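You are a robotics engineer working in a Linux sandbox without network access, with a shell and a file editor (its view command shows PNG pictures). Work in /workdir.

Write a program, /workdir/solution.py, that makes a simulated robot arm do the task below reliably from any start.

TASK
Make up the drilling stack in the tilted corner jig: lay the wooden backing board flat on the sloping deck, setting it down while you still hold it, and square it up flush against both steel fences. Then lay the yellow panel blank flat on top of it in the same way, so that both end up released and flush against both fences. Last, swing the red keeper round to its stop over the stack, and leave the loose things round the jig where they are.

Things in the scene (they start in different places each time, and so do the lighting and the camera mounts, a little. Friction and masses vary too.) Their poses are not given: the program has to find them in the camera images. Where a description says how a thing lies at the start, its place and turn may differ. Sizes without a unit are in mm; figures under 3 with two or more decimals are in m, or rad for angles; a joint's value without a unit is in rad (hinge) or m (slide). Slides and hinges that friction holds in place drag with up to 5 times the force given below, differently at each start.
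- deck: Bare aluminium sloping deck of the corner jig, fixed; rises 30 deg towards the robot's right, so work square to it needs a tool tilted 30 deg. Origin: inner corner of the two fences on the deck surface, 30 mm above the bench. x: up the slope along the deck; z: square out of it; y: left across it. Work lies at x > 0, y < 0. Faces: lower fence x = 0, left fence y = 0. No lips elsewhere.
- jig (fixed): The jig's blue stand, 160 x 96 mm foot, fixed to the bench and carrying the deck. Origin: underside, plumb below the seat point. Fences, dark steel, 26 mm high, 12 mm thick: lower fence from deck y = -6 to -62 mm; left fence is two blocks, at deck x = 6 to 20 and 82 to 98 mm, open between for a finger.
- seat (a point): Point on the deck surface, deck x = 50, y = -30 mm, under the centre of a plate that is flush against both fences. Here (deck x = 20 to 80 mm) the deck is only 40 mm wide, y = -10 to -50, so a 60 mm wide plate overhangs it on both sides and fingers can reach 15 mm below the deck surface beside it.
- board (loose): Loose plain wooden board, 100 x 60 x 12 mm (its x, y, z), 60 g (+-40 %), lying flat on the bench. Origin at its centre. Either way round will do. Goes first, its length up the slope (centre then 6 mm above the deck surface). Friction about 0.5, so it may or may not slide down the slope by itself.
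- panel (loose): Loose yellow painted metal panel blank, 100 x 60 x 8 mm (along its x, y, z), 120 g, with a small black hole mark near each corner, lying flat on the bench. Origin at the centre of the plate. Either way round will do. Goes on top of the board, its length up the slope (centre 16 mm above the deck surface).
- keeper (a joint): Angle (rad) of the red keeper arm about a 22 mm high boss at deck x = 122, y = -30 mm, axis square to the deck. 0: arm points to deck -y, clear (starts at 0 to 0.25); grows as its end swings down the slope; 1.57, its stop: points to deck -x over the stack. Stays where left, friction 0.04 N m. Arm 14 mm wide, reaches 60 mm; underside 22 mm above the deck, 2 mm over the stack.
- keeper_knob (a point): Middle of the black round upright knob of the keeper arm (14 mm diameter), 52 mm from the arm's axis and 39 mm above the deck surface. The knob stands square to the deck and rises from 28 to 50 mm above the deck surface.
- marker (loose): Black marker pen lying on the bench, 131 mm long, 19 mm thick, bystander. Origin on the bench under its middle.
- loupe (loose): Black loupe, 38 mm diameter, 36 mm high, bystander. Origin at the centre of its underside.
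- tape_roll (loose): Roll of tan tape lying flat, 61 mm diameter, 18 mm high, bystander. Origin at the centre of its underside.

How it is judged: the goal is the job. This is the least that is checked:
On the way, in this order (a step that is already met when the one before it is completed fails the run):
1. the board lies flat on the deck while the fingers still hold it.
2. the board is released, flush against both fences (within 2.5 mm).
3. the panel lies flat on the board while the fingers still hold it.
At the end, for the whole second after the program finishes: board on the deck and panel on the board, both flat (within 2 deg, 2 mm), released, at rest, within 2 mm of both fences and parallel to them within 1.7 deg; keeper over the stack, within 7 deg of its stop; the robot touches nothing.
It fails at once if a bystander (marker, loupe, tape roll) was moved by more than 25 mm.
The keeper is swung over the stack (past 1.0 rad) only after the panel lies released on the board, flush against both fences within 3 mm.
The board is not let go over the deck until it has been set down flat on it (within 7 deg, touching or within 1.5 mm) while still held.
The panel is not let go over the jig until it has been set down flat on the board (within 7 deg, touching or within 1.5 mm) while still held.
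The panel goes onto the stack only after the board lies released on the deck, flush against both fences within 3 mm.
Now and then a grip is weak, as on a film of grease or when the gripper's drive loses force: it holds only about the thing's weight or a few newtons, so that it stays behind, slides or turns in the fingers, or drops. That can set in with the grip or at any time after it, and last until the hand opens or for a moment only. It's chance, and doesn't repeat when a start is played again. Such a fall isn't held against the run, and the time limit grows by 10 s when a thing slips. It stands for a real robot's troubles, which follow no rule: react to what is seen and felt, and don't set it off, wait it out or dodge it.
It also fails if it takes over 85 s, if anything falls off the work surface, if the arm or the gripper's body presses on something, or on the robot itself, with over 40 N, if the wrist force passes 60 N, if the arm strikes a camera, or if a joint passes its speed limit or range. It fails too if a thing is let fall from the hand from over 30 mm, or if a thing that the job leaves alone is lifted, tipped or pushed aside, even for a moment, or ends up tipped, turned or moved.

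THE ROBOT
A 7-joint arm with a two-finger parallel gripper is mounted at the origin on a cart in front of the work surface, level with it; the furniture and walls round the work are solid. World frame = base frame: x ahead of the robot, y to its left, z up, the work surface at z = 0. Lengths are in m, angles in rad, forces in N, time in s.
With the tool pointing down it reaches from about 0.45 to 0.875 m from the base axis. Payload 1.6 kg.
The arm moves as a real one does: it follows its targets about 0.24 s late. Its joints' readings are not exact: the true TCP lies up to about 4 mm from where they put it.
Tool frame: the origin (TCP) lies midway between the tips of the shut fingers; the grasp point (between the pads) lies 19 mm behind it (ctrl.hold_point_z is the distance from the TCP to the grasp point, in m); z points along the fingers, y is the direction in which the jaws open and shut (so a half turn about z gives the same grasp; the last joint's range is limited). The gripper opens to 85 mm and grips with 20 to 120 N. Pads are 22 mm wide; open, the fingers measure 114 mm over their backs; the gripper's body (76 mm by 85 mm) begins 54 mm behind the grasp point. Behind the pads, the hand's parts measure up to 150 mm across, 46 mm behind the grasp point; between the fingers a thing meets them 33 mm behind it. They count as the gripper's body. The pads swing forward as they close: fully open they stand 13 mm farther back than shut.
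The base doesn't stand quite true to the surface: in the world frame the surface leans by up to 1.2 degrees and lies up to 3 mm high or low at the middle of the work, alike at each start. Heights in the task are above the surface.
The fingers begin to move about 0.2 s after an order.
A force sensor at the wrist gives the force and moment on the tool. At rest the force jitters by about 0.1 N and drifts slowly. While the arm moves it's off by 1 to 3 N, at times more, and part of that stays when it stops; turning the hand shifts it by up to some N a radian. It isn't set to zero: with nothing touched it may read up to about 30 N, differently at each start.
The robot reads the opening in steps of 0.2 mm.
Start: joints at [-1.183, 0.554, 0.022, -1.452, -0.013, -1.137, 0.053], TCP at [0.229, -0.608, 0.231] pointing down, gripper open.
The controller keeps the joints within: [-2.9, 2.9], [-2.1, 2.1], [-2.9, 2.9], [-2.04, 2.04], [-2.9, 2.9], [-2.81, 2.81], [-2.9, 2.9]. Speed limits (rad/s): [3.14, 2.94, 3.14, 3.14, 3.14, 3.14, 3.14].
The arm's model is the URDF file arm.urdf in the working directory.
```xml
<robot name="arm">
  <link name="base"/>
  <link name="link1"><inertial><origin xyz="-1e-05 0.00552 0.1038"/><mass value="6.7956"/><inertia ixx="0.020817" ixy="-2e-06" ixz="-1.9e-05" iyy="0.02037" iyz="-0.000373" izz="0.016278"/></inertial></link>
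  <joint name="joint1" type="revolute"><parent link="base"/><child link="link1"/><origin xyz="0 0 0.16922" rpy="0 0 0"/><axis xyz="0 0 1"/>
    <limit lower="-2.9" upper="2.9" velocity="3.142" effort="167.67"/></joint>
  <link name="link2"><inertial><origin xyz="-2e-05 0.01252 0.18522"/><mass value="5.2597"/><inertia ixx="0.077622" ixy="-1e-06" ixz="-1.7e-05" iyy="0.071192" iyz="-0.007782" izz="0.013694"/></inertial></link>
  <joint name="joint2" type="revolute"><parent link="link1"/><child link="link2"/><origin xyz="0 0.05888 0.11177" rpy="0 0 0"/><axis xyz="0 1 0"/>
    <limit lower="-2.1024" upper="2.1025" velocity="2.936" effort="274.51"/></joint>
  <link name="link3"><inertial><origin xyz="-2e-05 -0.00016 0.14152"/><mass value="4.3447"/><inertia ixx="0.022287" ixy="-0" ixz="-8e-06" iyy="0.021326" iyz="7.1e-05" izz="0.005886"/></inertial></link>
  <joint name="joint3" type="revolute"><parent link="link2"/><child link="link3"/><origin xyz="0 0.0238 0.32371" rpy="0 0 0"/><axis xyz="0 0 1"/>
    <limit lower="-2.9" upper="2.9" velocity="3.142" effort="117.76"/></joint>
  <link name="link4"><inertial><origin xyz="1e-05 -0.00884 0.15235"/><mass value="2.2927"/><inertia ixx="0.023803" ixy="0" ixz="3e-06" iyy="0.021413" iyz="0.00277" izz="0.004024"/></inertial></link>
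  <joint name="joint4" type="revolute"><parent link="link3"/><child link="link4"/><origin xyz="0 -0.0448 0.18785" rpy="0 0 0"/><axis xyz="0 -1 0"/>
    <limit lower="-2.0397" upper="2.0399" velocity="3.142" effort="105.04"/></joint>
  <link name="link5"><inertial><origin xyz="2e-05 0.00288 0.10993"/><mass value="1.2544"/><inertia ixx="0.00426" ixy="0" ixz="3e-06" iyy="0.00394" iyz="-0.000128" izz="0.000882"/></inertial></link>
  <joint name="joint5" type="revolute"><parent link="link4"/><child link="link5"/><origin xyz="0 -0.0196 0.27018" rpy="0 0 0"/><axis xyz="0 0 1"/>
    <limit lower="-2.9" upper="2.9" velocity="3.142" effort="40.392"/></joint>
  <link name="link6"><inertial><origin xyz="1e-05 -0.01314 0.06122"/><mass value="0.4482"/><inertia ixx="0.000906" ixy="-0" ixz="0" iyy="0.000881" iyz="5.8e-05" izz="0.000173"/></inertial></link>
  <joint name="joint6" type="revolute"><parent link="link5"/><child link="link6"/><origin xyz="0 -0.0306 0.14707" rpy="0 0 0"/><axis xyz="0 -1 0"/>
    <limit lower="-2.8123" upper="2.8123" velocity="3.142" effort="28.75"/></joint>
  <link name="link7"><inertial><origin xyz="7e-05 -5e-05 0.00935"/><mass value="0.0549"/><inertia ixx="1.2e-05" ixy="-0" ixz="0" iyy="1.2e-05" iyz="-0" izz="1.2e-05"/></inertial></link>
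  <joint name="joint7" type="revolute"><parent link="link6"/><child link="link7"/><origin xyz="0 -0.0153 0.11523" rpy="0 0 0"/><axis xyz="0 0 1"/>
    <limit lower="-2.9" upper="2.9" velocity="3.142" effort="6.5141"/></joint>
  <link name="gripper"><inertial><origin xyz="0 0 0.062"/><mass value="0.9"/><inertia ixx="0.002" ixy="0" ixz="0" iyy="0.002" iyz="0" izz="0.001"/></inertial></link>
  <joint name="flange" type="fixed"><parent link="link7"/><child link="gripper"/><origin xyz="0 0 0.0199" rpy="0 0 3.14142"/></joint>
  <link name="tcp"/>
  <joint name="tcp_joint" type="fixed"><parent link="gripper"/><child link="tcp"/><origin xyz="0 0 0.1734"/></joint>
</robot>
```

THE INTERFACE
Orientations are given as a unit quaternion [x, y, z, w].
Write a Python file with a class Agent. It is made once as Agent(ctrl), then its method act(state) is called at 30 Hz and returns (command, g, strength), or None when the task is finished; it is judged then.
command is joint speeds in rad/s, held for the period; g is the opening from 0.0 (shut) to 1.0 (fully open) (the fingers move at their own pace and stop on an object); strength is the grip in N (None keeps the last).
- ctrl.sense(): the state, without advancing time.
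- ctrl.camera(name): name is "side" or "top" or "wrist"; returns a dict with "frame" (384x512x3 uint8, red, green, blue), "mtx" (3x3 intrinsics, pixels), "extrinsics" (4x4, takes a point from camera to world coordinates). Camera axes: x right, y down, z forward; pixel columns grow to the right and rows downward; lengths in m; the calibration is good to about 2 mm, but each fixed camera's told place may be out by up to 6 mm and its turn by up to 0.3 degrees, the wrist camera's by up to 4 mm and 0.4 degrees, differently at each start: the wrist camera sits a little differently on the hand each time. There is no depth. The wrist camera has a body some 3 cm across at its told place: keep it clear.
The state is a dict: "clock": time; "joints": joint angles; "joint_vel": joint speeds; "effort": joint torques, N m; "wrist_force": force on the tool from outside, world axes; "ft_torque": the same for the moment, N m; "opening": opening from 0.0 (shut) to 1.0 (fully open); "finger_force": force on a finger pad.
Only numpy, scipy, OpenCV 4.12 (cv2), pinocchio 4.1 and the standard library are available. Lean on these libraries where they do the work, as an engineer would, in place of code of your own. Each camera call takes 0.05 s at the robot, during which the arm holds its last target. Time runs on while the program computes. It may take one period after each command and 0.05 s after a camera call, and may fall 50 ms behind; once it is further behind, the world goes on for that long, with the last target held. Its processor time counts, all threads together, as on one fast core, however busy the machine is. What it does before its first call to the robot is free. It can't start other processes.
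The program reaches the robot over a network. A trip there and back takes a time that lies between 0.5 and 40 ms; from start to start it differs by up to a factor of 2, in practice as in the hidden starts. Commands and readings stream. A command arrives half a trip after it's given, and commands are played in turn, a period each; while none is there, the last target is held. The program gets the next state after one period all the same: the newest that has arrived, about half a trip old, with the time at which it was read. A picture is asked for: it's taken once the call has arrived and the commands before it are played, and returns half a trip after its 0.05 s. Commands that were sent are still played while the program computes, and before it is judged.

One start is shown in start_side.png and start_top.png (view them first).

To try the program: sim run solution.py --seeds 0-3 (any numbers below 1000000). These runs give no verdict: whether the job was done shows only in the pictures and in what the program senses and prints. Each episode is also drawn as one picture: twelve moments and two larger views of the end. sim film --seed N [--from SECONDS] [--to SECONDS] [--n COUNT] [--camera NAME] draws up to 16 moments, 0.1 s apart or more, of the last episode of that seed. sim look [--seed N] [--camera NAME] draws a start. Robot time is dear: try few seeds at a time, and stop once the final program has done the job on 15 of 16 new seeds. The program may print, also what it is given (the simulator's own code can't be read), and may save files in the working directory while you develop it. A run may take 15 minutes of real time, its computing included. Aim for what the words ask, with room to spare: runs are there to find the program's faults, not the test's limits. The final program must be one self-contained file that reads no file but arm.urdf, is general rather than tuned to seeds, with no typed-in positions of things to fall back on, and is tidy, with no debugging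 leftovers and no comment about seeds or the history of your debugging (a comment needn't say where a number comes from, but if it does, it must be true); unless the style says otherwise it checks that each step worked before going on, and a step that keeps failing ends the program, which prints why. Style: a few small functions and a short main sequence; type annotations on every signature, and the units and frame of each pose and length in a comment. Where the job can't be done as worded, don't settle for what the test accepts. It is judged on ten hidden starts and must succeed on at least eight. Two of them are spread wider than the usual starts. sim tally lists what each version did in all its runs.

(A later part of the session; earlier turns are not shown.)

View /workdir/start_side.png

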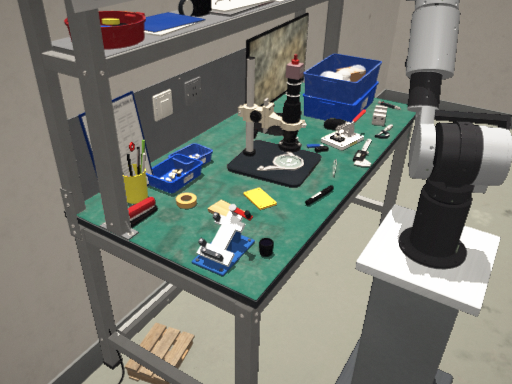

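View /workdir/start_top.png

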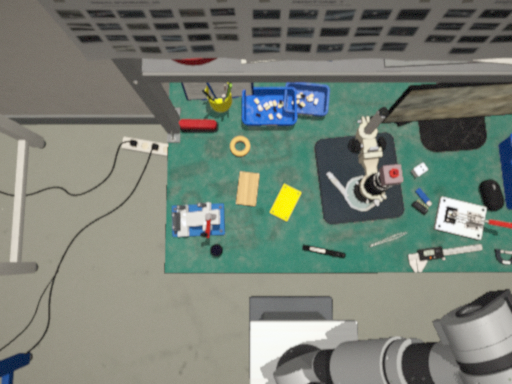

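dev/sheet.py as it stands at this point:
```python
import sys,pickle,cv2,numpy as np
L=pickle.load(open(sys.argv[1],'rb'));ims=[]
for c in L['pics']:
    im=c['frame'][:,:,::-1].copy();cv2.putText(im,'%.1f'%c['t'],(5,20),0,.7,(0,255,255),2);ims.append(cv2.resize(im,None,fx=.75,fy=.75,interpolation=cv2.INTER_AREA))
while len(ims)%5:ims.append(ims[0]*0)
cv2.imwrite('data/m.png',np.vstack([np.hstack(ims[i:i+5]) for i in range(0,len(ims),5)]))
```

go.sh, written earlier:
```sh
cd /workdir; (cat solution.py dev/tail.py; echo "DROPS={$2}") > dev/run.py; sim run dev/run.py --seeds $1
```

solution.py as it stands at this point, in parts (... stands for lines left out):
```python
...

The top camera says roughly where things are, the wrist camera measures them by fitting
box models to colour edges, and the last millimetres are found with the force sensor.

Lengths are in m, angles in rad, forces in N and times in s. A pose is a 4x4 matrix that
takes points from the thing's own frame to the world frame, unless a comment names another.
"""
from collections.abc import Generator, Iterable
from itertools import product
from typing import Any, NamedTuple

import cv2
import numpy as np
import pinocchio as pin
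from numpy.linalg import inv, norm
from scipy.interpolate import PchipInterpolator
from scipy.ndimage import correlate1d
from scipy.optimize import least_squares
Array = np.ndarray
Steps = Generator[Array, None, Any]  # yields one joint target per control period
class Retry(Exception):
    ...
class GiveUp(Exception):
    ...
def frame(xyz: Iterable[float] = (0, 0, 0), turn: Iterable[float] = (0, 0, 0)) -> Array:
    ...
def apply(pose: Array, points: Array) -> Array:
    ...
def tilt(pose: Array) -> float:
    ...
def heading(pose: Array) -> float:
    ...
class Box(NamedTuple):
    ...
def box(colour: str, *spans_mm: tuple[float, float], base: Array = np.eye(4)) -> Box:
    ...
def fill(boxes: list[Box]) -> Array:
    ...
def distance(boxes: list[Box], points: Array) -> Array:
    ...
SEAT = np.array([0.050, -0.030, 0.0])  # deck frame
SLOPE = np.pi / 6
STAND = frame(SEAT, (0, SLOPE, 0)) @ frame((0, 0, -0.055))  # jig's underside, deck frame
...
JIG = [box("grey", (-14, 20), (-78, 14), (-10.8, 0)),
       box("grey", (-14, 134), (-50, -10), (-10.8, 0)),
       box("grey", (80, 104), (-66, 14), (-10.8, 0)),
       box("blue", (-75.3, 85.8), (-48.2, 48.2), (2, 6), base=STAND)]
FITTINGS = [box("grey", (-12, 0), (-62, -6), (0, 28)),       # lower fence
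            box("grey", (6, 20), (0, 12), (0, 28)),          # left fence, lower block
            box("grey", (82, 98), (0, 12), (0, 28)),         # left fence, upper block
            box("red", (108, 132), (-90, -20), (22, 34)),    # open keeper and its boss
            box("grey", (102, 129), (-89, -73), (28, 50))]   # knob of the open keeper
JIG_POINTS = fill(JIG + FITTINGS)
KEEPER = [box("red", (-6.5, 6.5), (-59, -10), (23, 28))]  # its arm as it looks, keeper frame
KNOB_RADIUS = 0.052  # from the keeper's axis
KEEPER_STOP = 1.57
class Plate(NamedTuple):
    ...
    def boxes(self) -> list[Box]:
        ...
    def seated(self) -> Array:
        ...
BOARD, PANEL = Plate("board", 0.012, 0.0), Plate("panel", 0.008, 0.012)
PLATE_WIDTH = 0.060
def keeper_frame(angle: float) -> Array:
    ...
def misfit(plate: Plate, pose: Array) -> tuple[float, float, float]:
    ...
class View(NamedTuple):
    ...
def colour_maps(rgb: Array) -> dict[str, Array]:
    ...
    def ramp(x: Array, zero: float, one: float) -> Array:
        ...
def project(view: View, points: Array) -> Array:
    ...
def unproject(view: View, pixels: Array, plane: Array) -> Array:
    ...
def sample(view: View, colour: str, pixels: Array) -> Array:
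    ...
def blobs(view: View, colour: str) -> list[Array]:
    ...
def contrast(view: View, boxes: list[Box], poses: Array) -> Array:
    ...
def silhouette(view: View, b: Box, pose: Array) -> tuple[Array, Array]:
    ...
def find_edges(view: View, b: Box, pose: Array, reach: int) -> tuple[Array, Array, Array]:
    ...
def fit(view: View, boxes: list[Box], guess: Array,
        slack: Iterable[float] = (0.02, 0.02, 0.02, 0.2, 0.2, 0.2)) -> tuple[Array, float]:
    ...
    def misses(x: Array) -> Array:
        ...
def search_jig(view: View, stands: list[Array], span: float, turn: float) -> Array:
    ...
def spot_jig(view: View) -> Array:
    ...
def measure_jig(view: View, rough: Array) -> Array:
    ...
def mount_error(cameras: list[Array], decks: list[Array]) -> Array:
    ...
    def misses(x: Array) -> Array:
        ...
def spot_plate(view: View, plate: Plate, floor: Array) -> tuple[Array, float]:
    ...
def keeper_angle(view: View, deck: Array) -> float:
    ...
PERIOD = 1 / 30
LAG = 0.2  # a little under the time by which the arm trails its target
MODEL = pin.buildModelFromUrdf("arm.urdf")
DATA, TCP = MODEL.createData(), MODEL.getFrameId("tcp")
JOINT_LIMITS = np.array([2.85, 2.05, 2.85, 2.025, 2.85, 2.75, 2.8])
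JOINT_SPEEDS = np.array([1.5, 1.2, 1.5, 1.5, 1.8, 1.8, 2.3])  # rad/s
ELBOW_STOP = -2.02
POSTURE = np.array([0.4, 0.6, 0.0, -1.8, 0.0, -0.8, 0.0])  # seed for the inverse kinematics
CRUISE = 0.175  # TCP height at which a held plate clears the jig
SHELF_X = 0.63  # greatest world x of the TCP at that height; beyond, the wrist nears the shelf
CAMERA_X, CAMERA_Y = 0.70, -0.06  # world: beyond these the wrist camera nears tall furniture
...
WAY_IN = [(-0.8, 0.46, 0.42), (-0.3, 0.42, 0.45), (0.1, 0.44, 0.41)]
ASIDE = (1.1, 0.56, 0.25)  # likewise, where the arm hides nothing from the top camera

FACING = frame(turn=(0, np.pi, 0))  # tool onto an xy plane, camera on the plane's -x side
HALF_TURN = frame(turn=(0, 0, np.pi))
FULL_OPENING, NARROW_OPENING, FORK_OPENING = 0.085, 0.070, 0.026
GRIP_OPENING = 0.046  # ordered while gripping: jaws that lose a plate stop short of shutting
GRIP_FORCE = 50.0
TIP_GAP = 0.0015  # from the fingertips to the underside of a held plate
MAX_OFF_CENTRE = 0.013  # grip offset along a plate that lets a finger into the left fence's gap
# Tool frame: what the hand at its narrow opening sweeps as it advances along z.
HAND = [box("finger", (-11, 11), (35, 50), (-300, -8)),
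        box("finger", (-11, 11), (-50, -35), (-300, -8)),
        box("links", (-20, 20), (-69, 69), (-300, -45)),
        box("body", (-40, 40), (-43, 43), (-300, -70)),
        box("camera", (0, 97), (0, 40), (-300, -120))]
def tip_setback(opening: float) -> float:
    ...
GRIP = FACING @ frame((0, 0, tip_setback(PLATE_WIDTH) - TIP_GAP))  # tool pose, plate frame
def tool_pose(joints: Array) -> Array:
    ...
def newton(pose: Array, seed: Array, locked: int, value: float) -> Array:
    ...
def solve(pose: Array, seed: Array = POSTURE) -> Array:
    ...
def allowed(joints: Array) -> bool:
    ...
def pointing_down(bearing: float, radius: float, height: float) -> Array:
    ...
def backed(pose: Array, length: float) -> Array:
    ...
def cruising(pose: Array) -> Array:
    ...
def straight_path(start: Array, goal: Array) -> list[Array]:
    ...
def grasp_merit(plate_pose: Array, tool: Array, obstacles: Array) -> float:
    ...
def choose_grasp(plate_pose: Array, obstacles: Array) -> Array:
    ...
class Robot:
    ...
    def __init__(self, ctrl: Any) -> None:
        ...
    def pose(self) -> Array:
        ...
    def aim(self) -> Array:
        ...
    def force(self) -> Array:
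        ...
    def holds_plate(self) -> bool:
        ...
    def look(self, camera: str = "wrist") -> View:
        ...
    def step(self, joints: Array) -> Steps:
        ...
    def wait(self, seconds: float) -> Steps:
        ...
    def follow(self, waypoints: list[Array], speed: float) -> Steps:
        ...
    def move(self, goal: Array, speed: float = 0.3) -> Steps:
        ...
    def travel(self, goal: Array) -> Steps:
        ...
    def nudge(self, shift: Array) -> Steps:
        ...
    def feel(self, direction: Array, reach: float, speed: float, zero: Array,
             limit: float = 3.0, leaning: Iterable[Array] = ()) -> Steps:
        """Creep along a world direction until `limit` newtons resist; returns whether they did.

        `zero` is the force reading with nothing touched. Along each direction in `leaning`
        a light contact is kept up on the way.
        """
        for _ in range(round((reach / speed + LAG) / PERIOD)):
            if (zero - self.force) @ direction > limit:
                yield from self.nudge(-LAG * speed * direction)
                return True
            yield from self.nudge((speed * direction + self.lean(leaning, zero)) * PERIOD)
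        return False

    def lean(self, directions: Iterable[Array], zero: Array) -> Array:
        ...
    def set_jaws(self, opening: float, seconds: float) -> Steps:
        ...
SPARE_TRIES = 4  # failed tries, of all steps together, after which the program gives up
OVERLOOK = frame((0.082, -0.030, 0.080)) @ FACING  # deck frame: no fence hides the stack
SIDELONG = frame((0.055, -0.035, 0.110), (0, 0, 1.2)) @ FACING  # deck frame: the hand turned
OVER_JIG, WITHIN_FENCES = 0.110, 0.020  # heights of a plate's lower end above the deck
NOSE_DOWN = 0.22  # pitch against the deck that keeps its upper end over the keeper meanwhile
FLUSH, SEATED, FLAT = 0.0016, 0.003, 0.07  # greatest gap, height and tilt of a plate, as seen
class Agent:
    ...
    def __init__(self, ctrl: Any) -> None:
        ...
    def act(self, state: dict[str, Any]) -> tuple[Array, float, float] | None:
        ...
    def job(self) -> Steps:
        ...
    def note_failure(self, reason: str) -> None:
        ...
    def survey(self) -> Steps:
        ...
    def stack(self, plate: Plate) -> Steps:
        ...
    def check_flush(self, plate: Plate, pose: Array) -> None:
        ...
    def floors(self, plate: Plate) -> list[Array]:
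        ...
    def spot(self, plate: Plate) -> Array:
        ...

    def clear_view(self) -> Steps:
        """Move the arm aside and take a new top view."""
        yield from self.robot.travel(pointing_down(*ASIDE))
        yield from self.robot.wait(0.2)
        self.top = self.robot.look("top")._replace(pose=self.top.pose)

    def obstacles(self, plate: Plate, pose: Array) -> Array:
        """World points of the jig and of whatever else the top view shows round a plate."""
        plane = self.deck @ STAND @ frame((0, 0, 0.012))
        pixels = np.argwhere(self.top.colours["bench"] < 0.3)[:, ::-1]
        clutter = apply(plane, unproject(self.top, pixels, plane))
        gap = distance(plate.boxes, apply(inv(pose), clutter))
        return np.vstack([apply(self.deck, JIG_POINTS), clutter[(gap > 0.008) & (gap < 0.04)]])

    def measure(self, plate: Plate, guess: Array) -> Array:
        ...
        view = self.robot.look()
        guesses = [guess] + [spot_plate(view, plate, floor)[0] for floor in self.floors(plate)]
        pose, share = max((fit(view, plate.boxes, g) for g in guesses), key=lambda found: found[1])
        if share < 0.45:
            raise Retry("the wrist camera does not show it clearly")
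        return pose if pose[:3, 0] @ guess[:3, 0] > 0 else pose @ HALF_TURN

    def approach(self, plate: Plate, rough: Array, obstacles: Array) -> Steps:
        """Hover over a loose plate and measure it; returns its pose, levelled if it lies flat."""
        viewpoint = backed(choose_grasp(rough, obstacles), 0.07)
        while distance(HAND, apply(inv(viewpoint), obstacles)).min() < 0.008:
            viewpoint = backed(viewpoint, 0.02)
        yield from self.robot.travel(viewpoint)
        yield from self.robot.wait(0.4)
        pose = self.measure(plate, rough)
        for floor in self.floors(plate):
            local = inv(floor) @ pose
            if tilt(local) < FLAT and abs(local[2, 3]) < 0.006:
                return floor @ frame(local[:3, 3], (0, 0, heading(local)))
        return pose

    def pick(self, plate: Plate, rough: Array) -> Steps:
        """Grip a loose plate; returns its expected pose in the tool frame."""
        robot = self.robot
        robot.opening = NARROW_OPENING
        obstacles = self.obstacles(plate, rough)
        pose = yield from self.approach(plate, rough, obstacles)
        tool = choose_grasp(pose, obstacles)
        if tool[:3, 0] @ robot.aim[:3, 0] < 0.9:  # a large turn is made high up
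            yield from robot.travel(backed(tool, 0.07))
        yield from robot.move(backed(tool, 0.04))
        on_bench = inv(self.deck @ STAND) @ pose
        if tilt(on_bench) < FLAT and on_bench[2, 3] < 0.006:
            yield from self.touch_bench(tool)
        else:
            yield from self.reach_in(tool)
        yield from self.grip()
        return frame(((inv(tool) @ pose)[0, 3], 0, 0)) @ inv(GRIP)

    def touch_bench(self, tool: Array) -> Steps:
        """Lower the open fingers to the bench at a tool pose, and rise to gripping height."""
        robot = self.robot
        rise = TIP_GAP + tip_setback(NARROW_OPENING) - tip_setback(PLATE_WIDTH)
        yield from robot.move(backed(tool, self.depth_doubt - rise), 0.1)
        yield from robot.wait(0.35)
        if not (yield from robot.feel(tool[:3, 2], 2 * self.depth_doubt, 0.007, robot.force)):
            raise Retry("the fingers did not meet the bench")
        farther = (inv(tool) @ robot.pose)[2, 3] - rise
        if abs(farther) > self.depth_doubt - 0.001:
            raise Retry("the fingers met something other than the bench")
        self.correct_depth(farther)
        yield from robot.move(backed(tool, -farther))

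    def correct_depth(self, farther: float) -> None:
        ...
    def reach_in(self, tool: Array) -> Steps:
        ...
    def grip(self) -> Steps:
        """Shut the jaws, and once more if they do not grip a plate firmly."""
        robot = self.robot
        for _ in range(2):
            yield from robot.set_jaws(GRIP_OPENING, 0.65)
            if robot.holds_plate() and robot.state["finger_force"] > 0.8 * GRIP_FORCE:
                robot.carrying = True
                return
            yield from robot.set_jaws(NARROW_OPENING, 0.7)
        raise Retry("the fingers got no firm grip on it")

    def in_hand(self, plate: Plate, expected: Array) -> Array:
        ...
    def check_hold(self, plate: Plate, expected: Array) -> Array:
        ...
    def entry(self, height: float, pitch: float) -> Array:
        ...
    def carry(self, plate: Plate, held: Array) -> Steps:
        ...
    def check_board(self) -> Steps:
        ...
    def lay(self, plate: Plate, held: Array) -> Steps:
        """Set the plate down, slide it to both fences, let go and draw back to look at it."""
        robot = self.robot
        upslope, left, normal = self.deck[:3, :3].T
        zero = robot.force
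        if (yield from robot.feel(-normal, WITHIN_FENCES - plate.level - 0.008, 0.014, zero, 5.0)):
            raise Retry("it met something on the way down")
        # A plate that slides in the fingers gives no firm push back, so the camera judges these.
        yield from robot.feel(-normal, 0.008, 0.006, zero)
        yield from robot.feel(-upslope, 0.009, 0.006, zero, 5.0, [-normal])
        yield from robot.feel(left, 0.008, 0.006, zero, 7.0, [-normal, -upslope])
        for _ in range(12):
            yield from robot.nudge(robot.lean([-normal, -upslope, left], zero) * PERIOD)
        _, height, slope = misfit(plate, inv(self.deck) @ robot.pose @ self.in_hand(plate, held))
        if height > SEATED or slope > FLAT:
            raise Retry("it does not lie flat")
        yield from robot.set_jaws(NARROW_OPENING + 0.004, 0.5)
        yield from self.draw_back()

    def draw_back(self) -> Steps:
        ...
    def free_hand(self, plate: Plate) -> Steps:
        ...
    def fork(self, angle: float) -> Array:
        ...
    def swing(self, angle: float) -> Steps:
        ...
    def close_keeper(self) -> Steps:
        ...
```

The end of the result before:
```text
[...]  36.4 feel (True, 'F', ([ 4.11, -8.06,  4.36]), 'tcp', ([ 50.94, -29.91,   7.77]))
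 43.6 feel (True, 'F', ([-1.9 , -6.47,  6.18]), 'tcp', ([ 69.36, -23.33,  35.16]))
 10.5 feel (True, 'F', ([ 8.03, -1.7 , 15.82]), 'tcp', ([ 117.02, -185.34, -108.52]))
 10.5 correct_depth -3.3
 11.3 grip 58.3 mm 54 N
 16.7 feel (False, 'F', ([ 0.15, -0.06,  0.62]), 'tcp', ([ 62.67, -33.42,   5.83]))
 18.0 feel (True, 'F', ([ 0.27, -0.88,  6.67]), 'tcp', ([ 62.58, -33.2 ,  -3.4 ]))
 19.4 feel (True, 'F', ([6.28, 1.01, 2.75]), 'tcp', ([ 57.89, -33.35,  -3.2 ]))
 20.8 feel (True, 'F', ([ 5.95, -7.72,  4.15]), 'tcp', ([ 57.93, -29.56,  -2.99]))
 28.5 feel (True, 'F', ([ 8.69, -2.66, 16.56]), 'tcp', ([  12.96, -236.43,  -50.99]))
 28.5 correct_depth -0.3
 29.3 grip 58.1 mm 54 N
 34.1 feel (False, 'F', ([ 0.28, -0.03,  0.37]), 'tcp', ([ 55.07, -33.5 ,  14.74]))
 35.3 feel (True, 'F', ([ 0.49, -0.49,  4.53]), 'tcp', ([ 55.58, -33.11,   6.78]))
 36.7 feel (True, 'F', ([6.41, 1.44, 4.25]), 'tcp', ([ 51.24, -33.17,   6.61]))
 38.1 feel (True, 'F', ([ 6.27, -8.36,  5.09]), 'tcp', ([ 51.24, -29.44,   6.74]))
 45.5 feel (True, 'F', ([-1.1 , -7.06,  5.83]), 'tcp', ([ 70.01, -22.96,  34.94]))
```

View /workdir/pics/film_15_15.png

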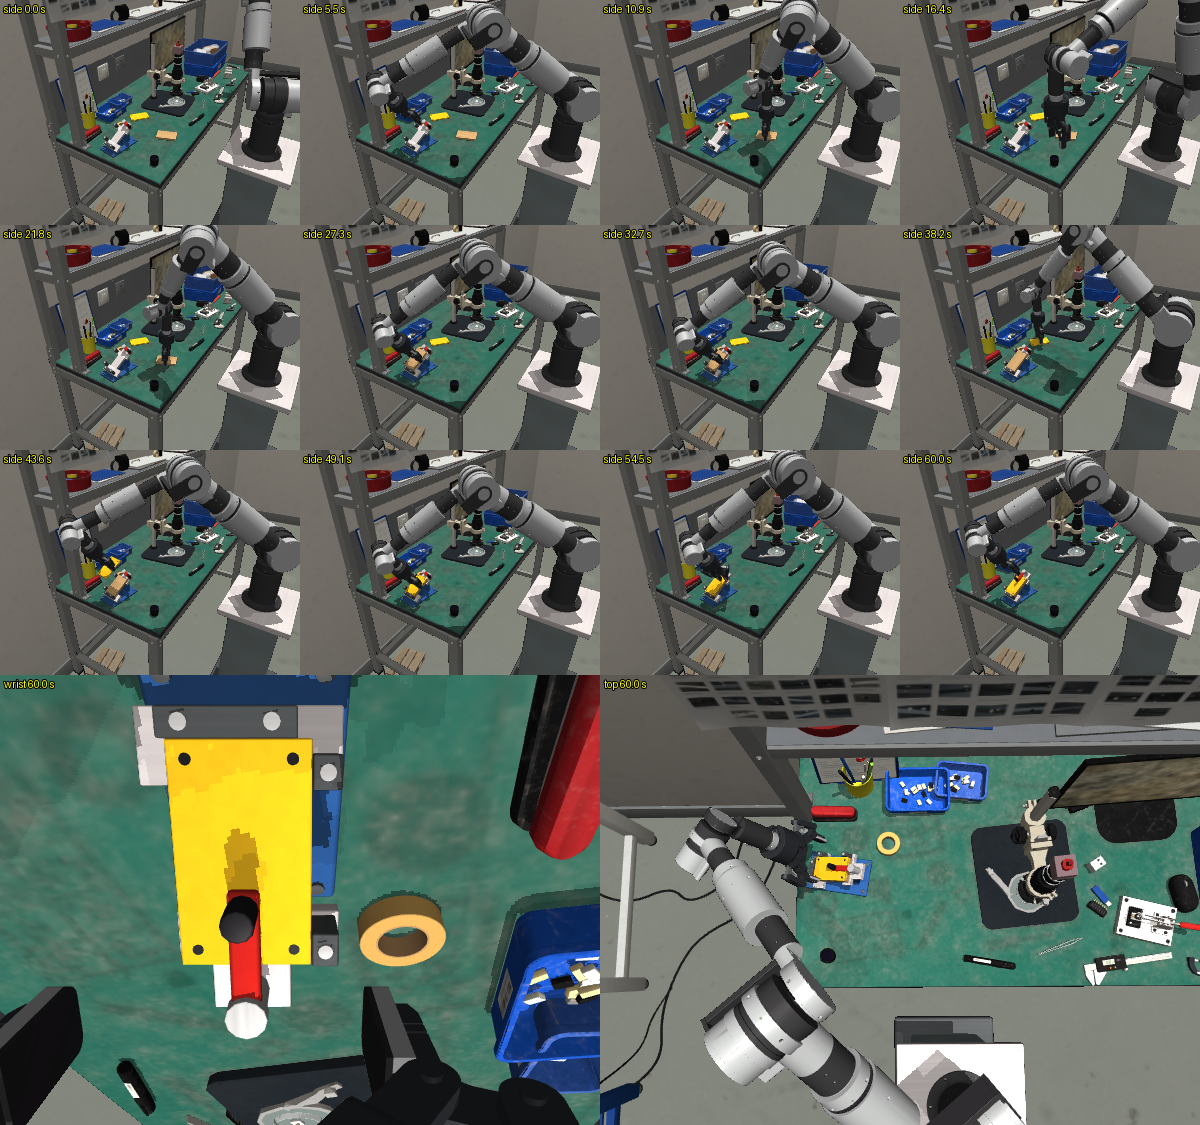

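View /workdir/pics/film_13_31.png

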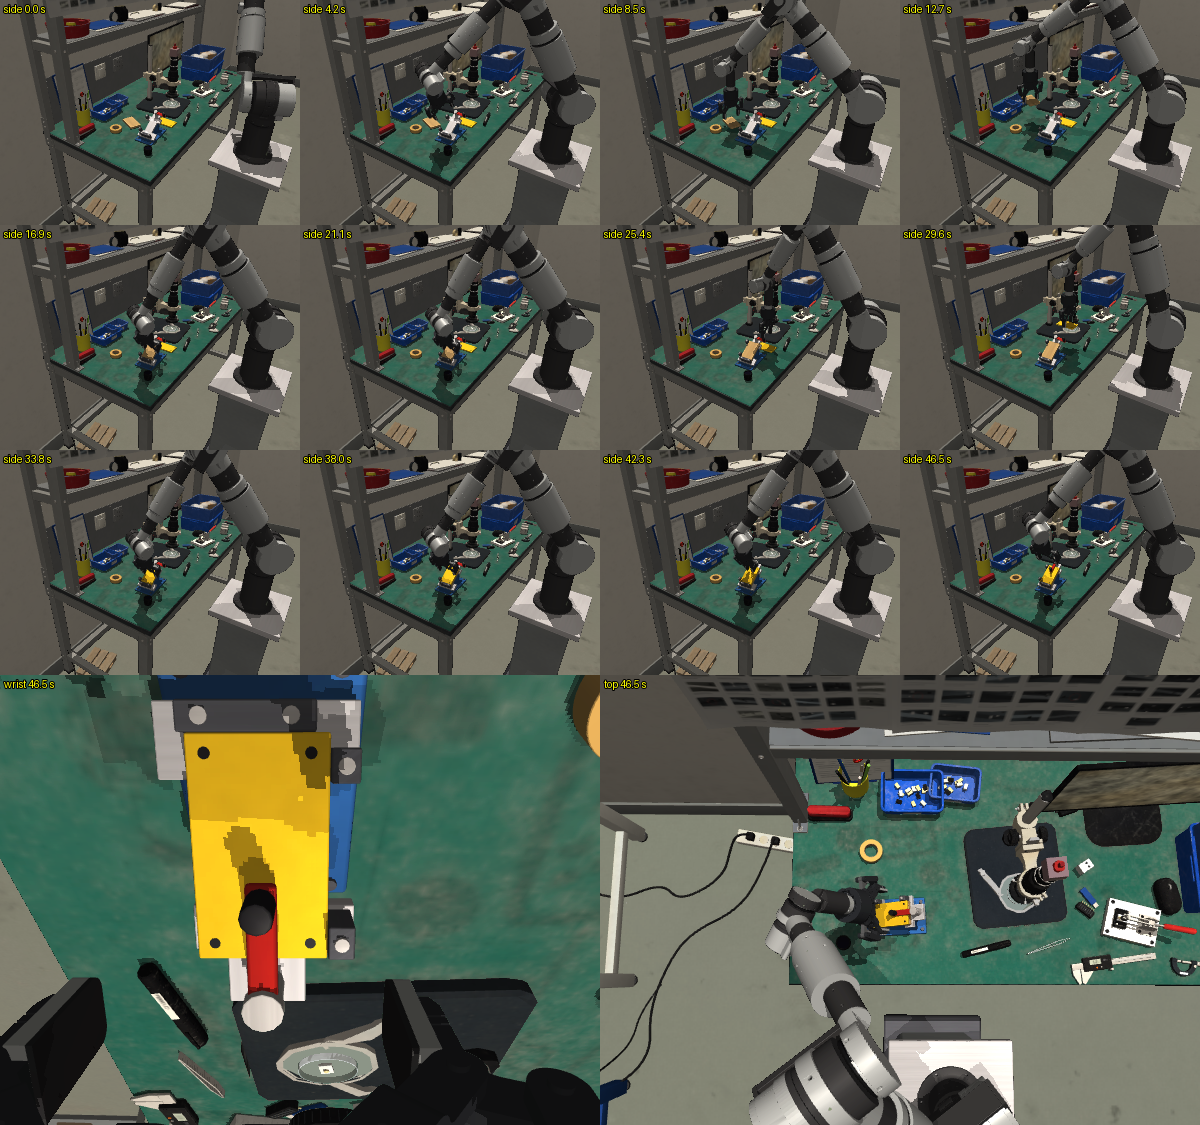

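```bash
cd /workdir; python3 - <<'E'
exec(open('dev/ed.py').read())
rep("TIP_GAP = 0.0015","TIP_GAP = 0.002")
rep("""        yield from robot.move(backed(tool, -farther))
""","""        yield from robot.move(backed(tool, -farther))
        yield from robot.wait(LAG)
""")
rep("""Shut the jaws, and once more if they do not grip a plate firmly.\"\"\"
        robot = self.robot
        for _ in range(2):""","""Shut the jaws, and afresh if they do not grip a plate firmly.\"\"\"
        robot = self.robot
        for _ in range(3):""")
rep("""        a light contact is kept up on the way.
        \"\"\"
        for _ in range(round((reach / speed + LAG) / PERIOD)):
            if (zero - self.force) @ direction > limit:""","""        a light contact is kept up on the way, and its friction is allowed for.
        \"\"\"
        for _ in range(round((reach / speed + LAG) / PERIOD)):
            push = zero - self.force
            if push @ direction > limit + FRICTION * sum(max(push @ d, 0) for d in leaning):""")
rep("limit: float = 3.0, leaning: Iterable[Array] = ()","limit: float = 3.0, leaning: Sequence[Array] = ()")
rep("import Generator, Iterable","import Generator, Iterable, Sequence")
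rep("GRIP_FORCE = 50.0\n","GRIP_FORCE = 50.0\nFRICTION = 0.5  # of a plate on the jig\n")
rep("zero, 5.0, [-normal])","zero, 4.0, [-normal])")
rep("zero, 7.0, [-normal, -upslope])","zero, 4.0, [-normal, -upslope])")
rep('''    def obstacles(self, plate: Plate, pose: Array) -> Array:
        """World points of the jig and of whatever else the top view shows round a plate."""
''','''    def obstacles(self, plate: Plate, rough: Array, pose: Array) -> Array:
        """World points of the jig and of whatever else the top view shows round a plate.

        That view puts the plate at `rough`; what it shows is shifted to agree with `pose`.
        """
''')
rep("""        gap = distance(plate.boxes, apply(inv(pose), clutter))
        return np.vstack([apply(self.deck, JIG_POINTS), clutter[(gap > 0.008) & (gap < 0.04)]])
""","""        gap = distance(plate.boxes, apply(inv(rough), clutter))
        near = clutter[(gap > 0.008) & (gap < 0.04)] + (pose - rough)[:3, 3] * (1, 1, 0)
        return np.vstack([apply(self.deck, JIG_POINTS), near])
""")
rep("def approach(self, plate: Plate, rough: Array, obstacles: Array)","def approach(self, plate: Plate, rough: Array)")
rep("""        viewpoint = backed(choose_grasp(""","""        obstacles = self.obstacles(plate, rough, rough)
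        viewpoint = backed(choose_grasp(""")
rep("""        obstacles = self.obstacles(plate, rough)
        pose = yield from self.approach(plate, rough, obstacles)
        tool = choose_grasp(pose, obstacles)
""","""        pose = yield from self.approach(plate, rough)
        tool = choose_grasp(pose, self.obstacles(plate, rough, pose))
""")
save()
E
cp dev/tail.py dev/tail0.py; cat >> dev/tail.py <<'E'
_ch=Agent.check_hold;_n=[0]
def check_hold(s,*a):
    _n[0]+=1
    if _n[0]==2:raise Retry('injected')
    return _ch(s,*a)
Agent.check_hold=check_hold
E
sh dev/go.sh 9 "3:1.7"; cp dev/tail0.py dev/tail.py; grep -v "fit " $(ls -t data/r_*.txt | head -1); python3 dev/sheet.py $(ls -t data/r_*.pkl | head -1)
```

View /workdir/data/m.png

```text
seed 9: ran (84.15 s, 1.43 s of it while the program computed)
  peaks (forces smoothed over 0.04 s; joint_speed as a share of its limit): {'wrist_N': 34.67, 'joint_speed': 0.67}
  printed:
    Trying again: board: injected.
    Trying again: panel: it slipped out of the fingers.
    Done: both plates are stacked flush and the keeper is at its stop.
    data/r_575_195
      5.3 keeper 0.231
      5.3 survey (([575.99, 195.48,   3.54,   0.46,  -0.44, -78.05]), ([-1.77, -2.33, -0.72, -0.53,  0.12,  0.07]), 'keeper 0.23')
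     26.3 note_failure FAIL board: injected
     47.8 GAP check_flush board 0.08 h 0.04 tilt 0.82 yaw 0.05 share 0.92
     56.2 note_failure FAIL panel: it slipped out of the fingers
     67.7 GAP check_board board 0.23 h 0.00 tilt 0.00 yaw -0.18 share 0.59
     76.5 GAP check_flush panel 0.14 h 0.13 tilt 0.38 yaw 0.01 share 1.00
     76.5 keeper 0.250
     82.6 keeper 1.574
     82.6 GAP check_flush panel 0.20 h 0.18 tilt 0.86 yaw 0.05 share 0.96
seed 9 drawn, picture: /workdir/pics/film_16_9.png
1 run
  5.3 keeper 0.231
  5.3 survey (([575.99, 195.48,   3.54,   0.46,  -0.44, -78.05]), ([-1.77, -2.33, -0.72, -0.53,  0.12,  0.07]), 'keeper 0.23')
  8.9 measure ('board', ([-1.29, -0.37,  1.26,  0.01, -0.23, -0.46]), '0.87')
 12.2 feel (True, 'F', ([ 7.52, -1.69, 18.24]), 'tcp', ([  78.64, -211.44,  -88.53]))
 12.2 correct_depth 0.1
 13.2 grip 58.3 mm 54 N
 13.7 in_hand (([-0.68,  0.99,  2.6 , -0.  , -6.01,  1.94]), '0.50', 'vs seat', ([  43.76, -182.81,  -62.95,   54.29,    1.34,  167.26]))
 25.3 feel (True, 'F', ([12.94, -2.32, 29.75]), 'tcp', ([  79.84, -211.75,  -83.74]))
 26.3 note_failure FAIL board: injected
 31.7 measure ('board', ([-1.59, -0.54,  1.27, -0.04, -0.27, -0.17]), '0.94')
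 34.4 feel (True, 'F', ([ 8.53, -2.38, 20.65]), 'tcp', ([  77.35, -212.21,  -87.72]))
 34.4 correct_depth 0.0
 35.4 grip 58.3 mm 54 N
 35.8 in_hand (([-0.51,  0.96,  2.51,  0.  , -5.56,  1.78]), '0.47', 'vs seat', ([  42.27, -183.53,  -62.21,   53.69,    1.34,  167.63]))
 38.7 in_hand (([ 0.35, -0.21, -0.46,  0.02, -1.24,  0.1 ]), '0.69', 'vs seat', ([ 58.16, -13.02, 115.66,  -0.21,  -6.88,  -9.39]))
 40.5 in_hand (([ 0.35, -0.44, -1.06,  0.02, -0.83, -0.09]), '0.71', 'vs seat', ([ 2.95, -4.23, 19.78,  0.01,  0.12, -0.13]))
 41.6 feel (False, 'F', ([-0.57, -0.03, -0.3 ]), 'tcp', ([ 52.88, -33.79,   5.37]))
 42.7 feel (True, 'F', ([-0.39, -1.48,  6.9 ]), 'tcp', ([ 53.04, -33.7 ,  -2.7 ]))
 44.0 feel (True, 'F', ([6.54, 2.05, 2.27]), 'tcp', ([ 49.9 , -33.37,  -2.65]))
 45.5 feel (False, 'F', ([ 5.66, -9.02,  6.35]), 'tcp', ([ 49.87, -29.56,  -2.65]))
 45.9 in_hand (([ 5.33, -0.59, -1.14,  0.02, -0.2 , -0.24]), '0.65', 'vs seat', ([ 5.25, -0.12, -0.05, -0.51,  0.65, -0.26]))
 45.9 gap lay board 5.39 h 0.05 tilt 0.82 yaw -0.26 share 0.65
 47.8 measure ('board', ([-0.2 , -0.04, -0.04,  0.28, -0.77,  0.05]), '0.92')
 47.8 GAP check_flush board 0.08 h 0.04 tilt 0.82 yaw 0.05 share 0.92
 50.1 measure ('panel', ([ 0.6 , -1.35,  0.19,  0.52,  0.41, -0.47]), '0.99')
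 52.6 feel (True, 'F', ([ 5.19, -1.9 , 11.02]), 'tcp', ([ 160.52,  -54.08, -136.48]))
 52.6 correct_depth -0.4
 53.6 grip 57.9 mm 54 N
 54.1 in_hand (([-0.86, -0.22, -0.09, -0.  , -0.43,  0.02]), '0.79', 'vs seat', ([ 123.94,  -24.37, -125.78,  -30.21,   18.96, -110.59]))
 56.2 note_failure FAIL panel: it slipped out of the fingers
 61.0 measure ('panel', ([ 1.11, -0.11,  4.89,  8.18,  0.24, -1.03]), '1.00')
 64.0 feel (False, 'F', ([ 0.15, -0.62, -0.31]), 'tcp', ([ 126.58,  -95.38, -103.2 ]))
 64.7 grip 58.1 mm 49 N
 65.1 in_hand (([ 4.58, -0.16, -1.08,  0.  , -0.14, -0.03]), '0.79', 'vs seat', ([  81.98,  -67.43,  -97.58,  -46.37,   15.33, -166.37]))
 67.7 GAP check_board board 0.23 h 0.00 tilt 0.00 yaw -0.18 share 0.59
 68.2 in_hand (([ 4.67, -0.36, -1.34, -0.  , -0.24, -0.03]), '0.73', 'vs seat', ([ 43.85,  -1.25, 107.39,  -0.11,  -3.67,  -0.21]))
 69.9 in_hand (([ 4.72, -0.45, -1.6 , -0.  , -0.18, -0.11]), '0.78', 'vs seat', ([ 3.3 , -4.05,  7.91, -0.02, -0.27, -0.05]))
 70.2 feel (False, 'F', ([0.14, 0.14, 0.07]), 'tcp', ([ 48.4 , -33.66,  17.25]))
 71.3 feel (True, 'F', ([ 0.49, -1.35,  6.16]), 'tcp', ([ 48.79, -33.61,   9.9 ]))
 72.6 feel (True, 'F', ([6.88, 1.65, 1.85]), 'tcp', ([ 45.6 , -33.39,   9.94]))
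 74.1 feel (False, 'F', ([ 5.57, -9.27,  5.78]), 'tcp', ([ 45.61, -29.53,  10.02]))
 74.5 in_hand (([ 7.67, -0.66, -1.69, -0.  ,  0.3 , -0.23]), '0.74', 'vs seat', ([ 3.29, -0.14,  0.16, -0.53,  0.15, -0.2 ]))
 74.5 gap lay panel 3.39 h 0.16 tilt 0.55 yaw -0.20 share 0.74
 76.5 measure ('panel', ([-0.07, -0.13, -0.13, -0.09, -0.37,  0.01]), '1.00')
 76.5 GAP check_flush panel 0.14 h 0.13 tilt 0.38 yaw 0.01 share 1.00
 76.5 keeper 0.250
 81.3 feel (True, 'F', ([-1.23, -6.92,  6.9 ]), 'tcp', ([ 69.94, -23.08,  34.94]))
 82.6 keeper 1.574
 82.6 measure ('panel', ([-0.07, -0.16, -0.18, -0.59, -0.63,  0.05]), '0.96')
 82.6 GAP check_flush panel 0.20 h 0.18 tilt 0.86 yaw 0.05 share 0.96
```

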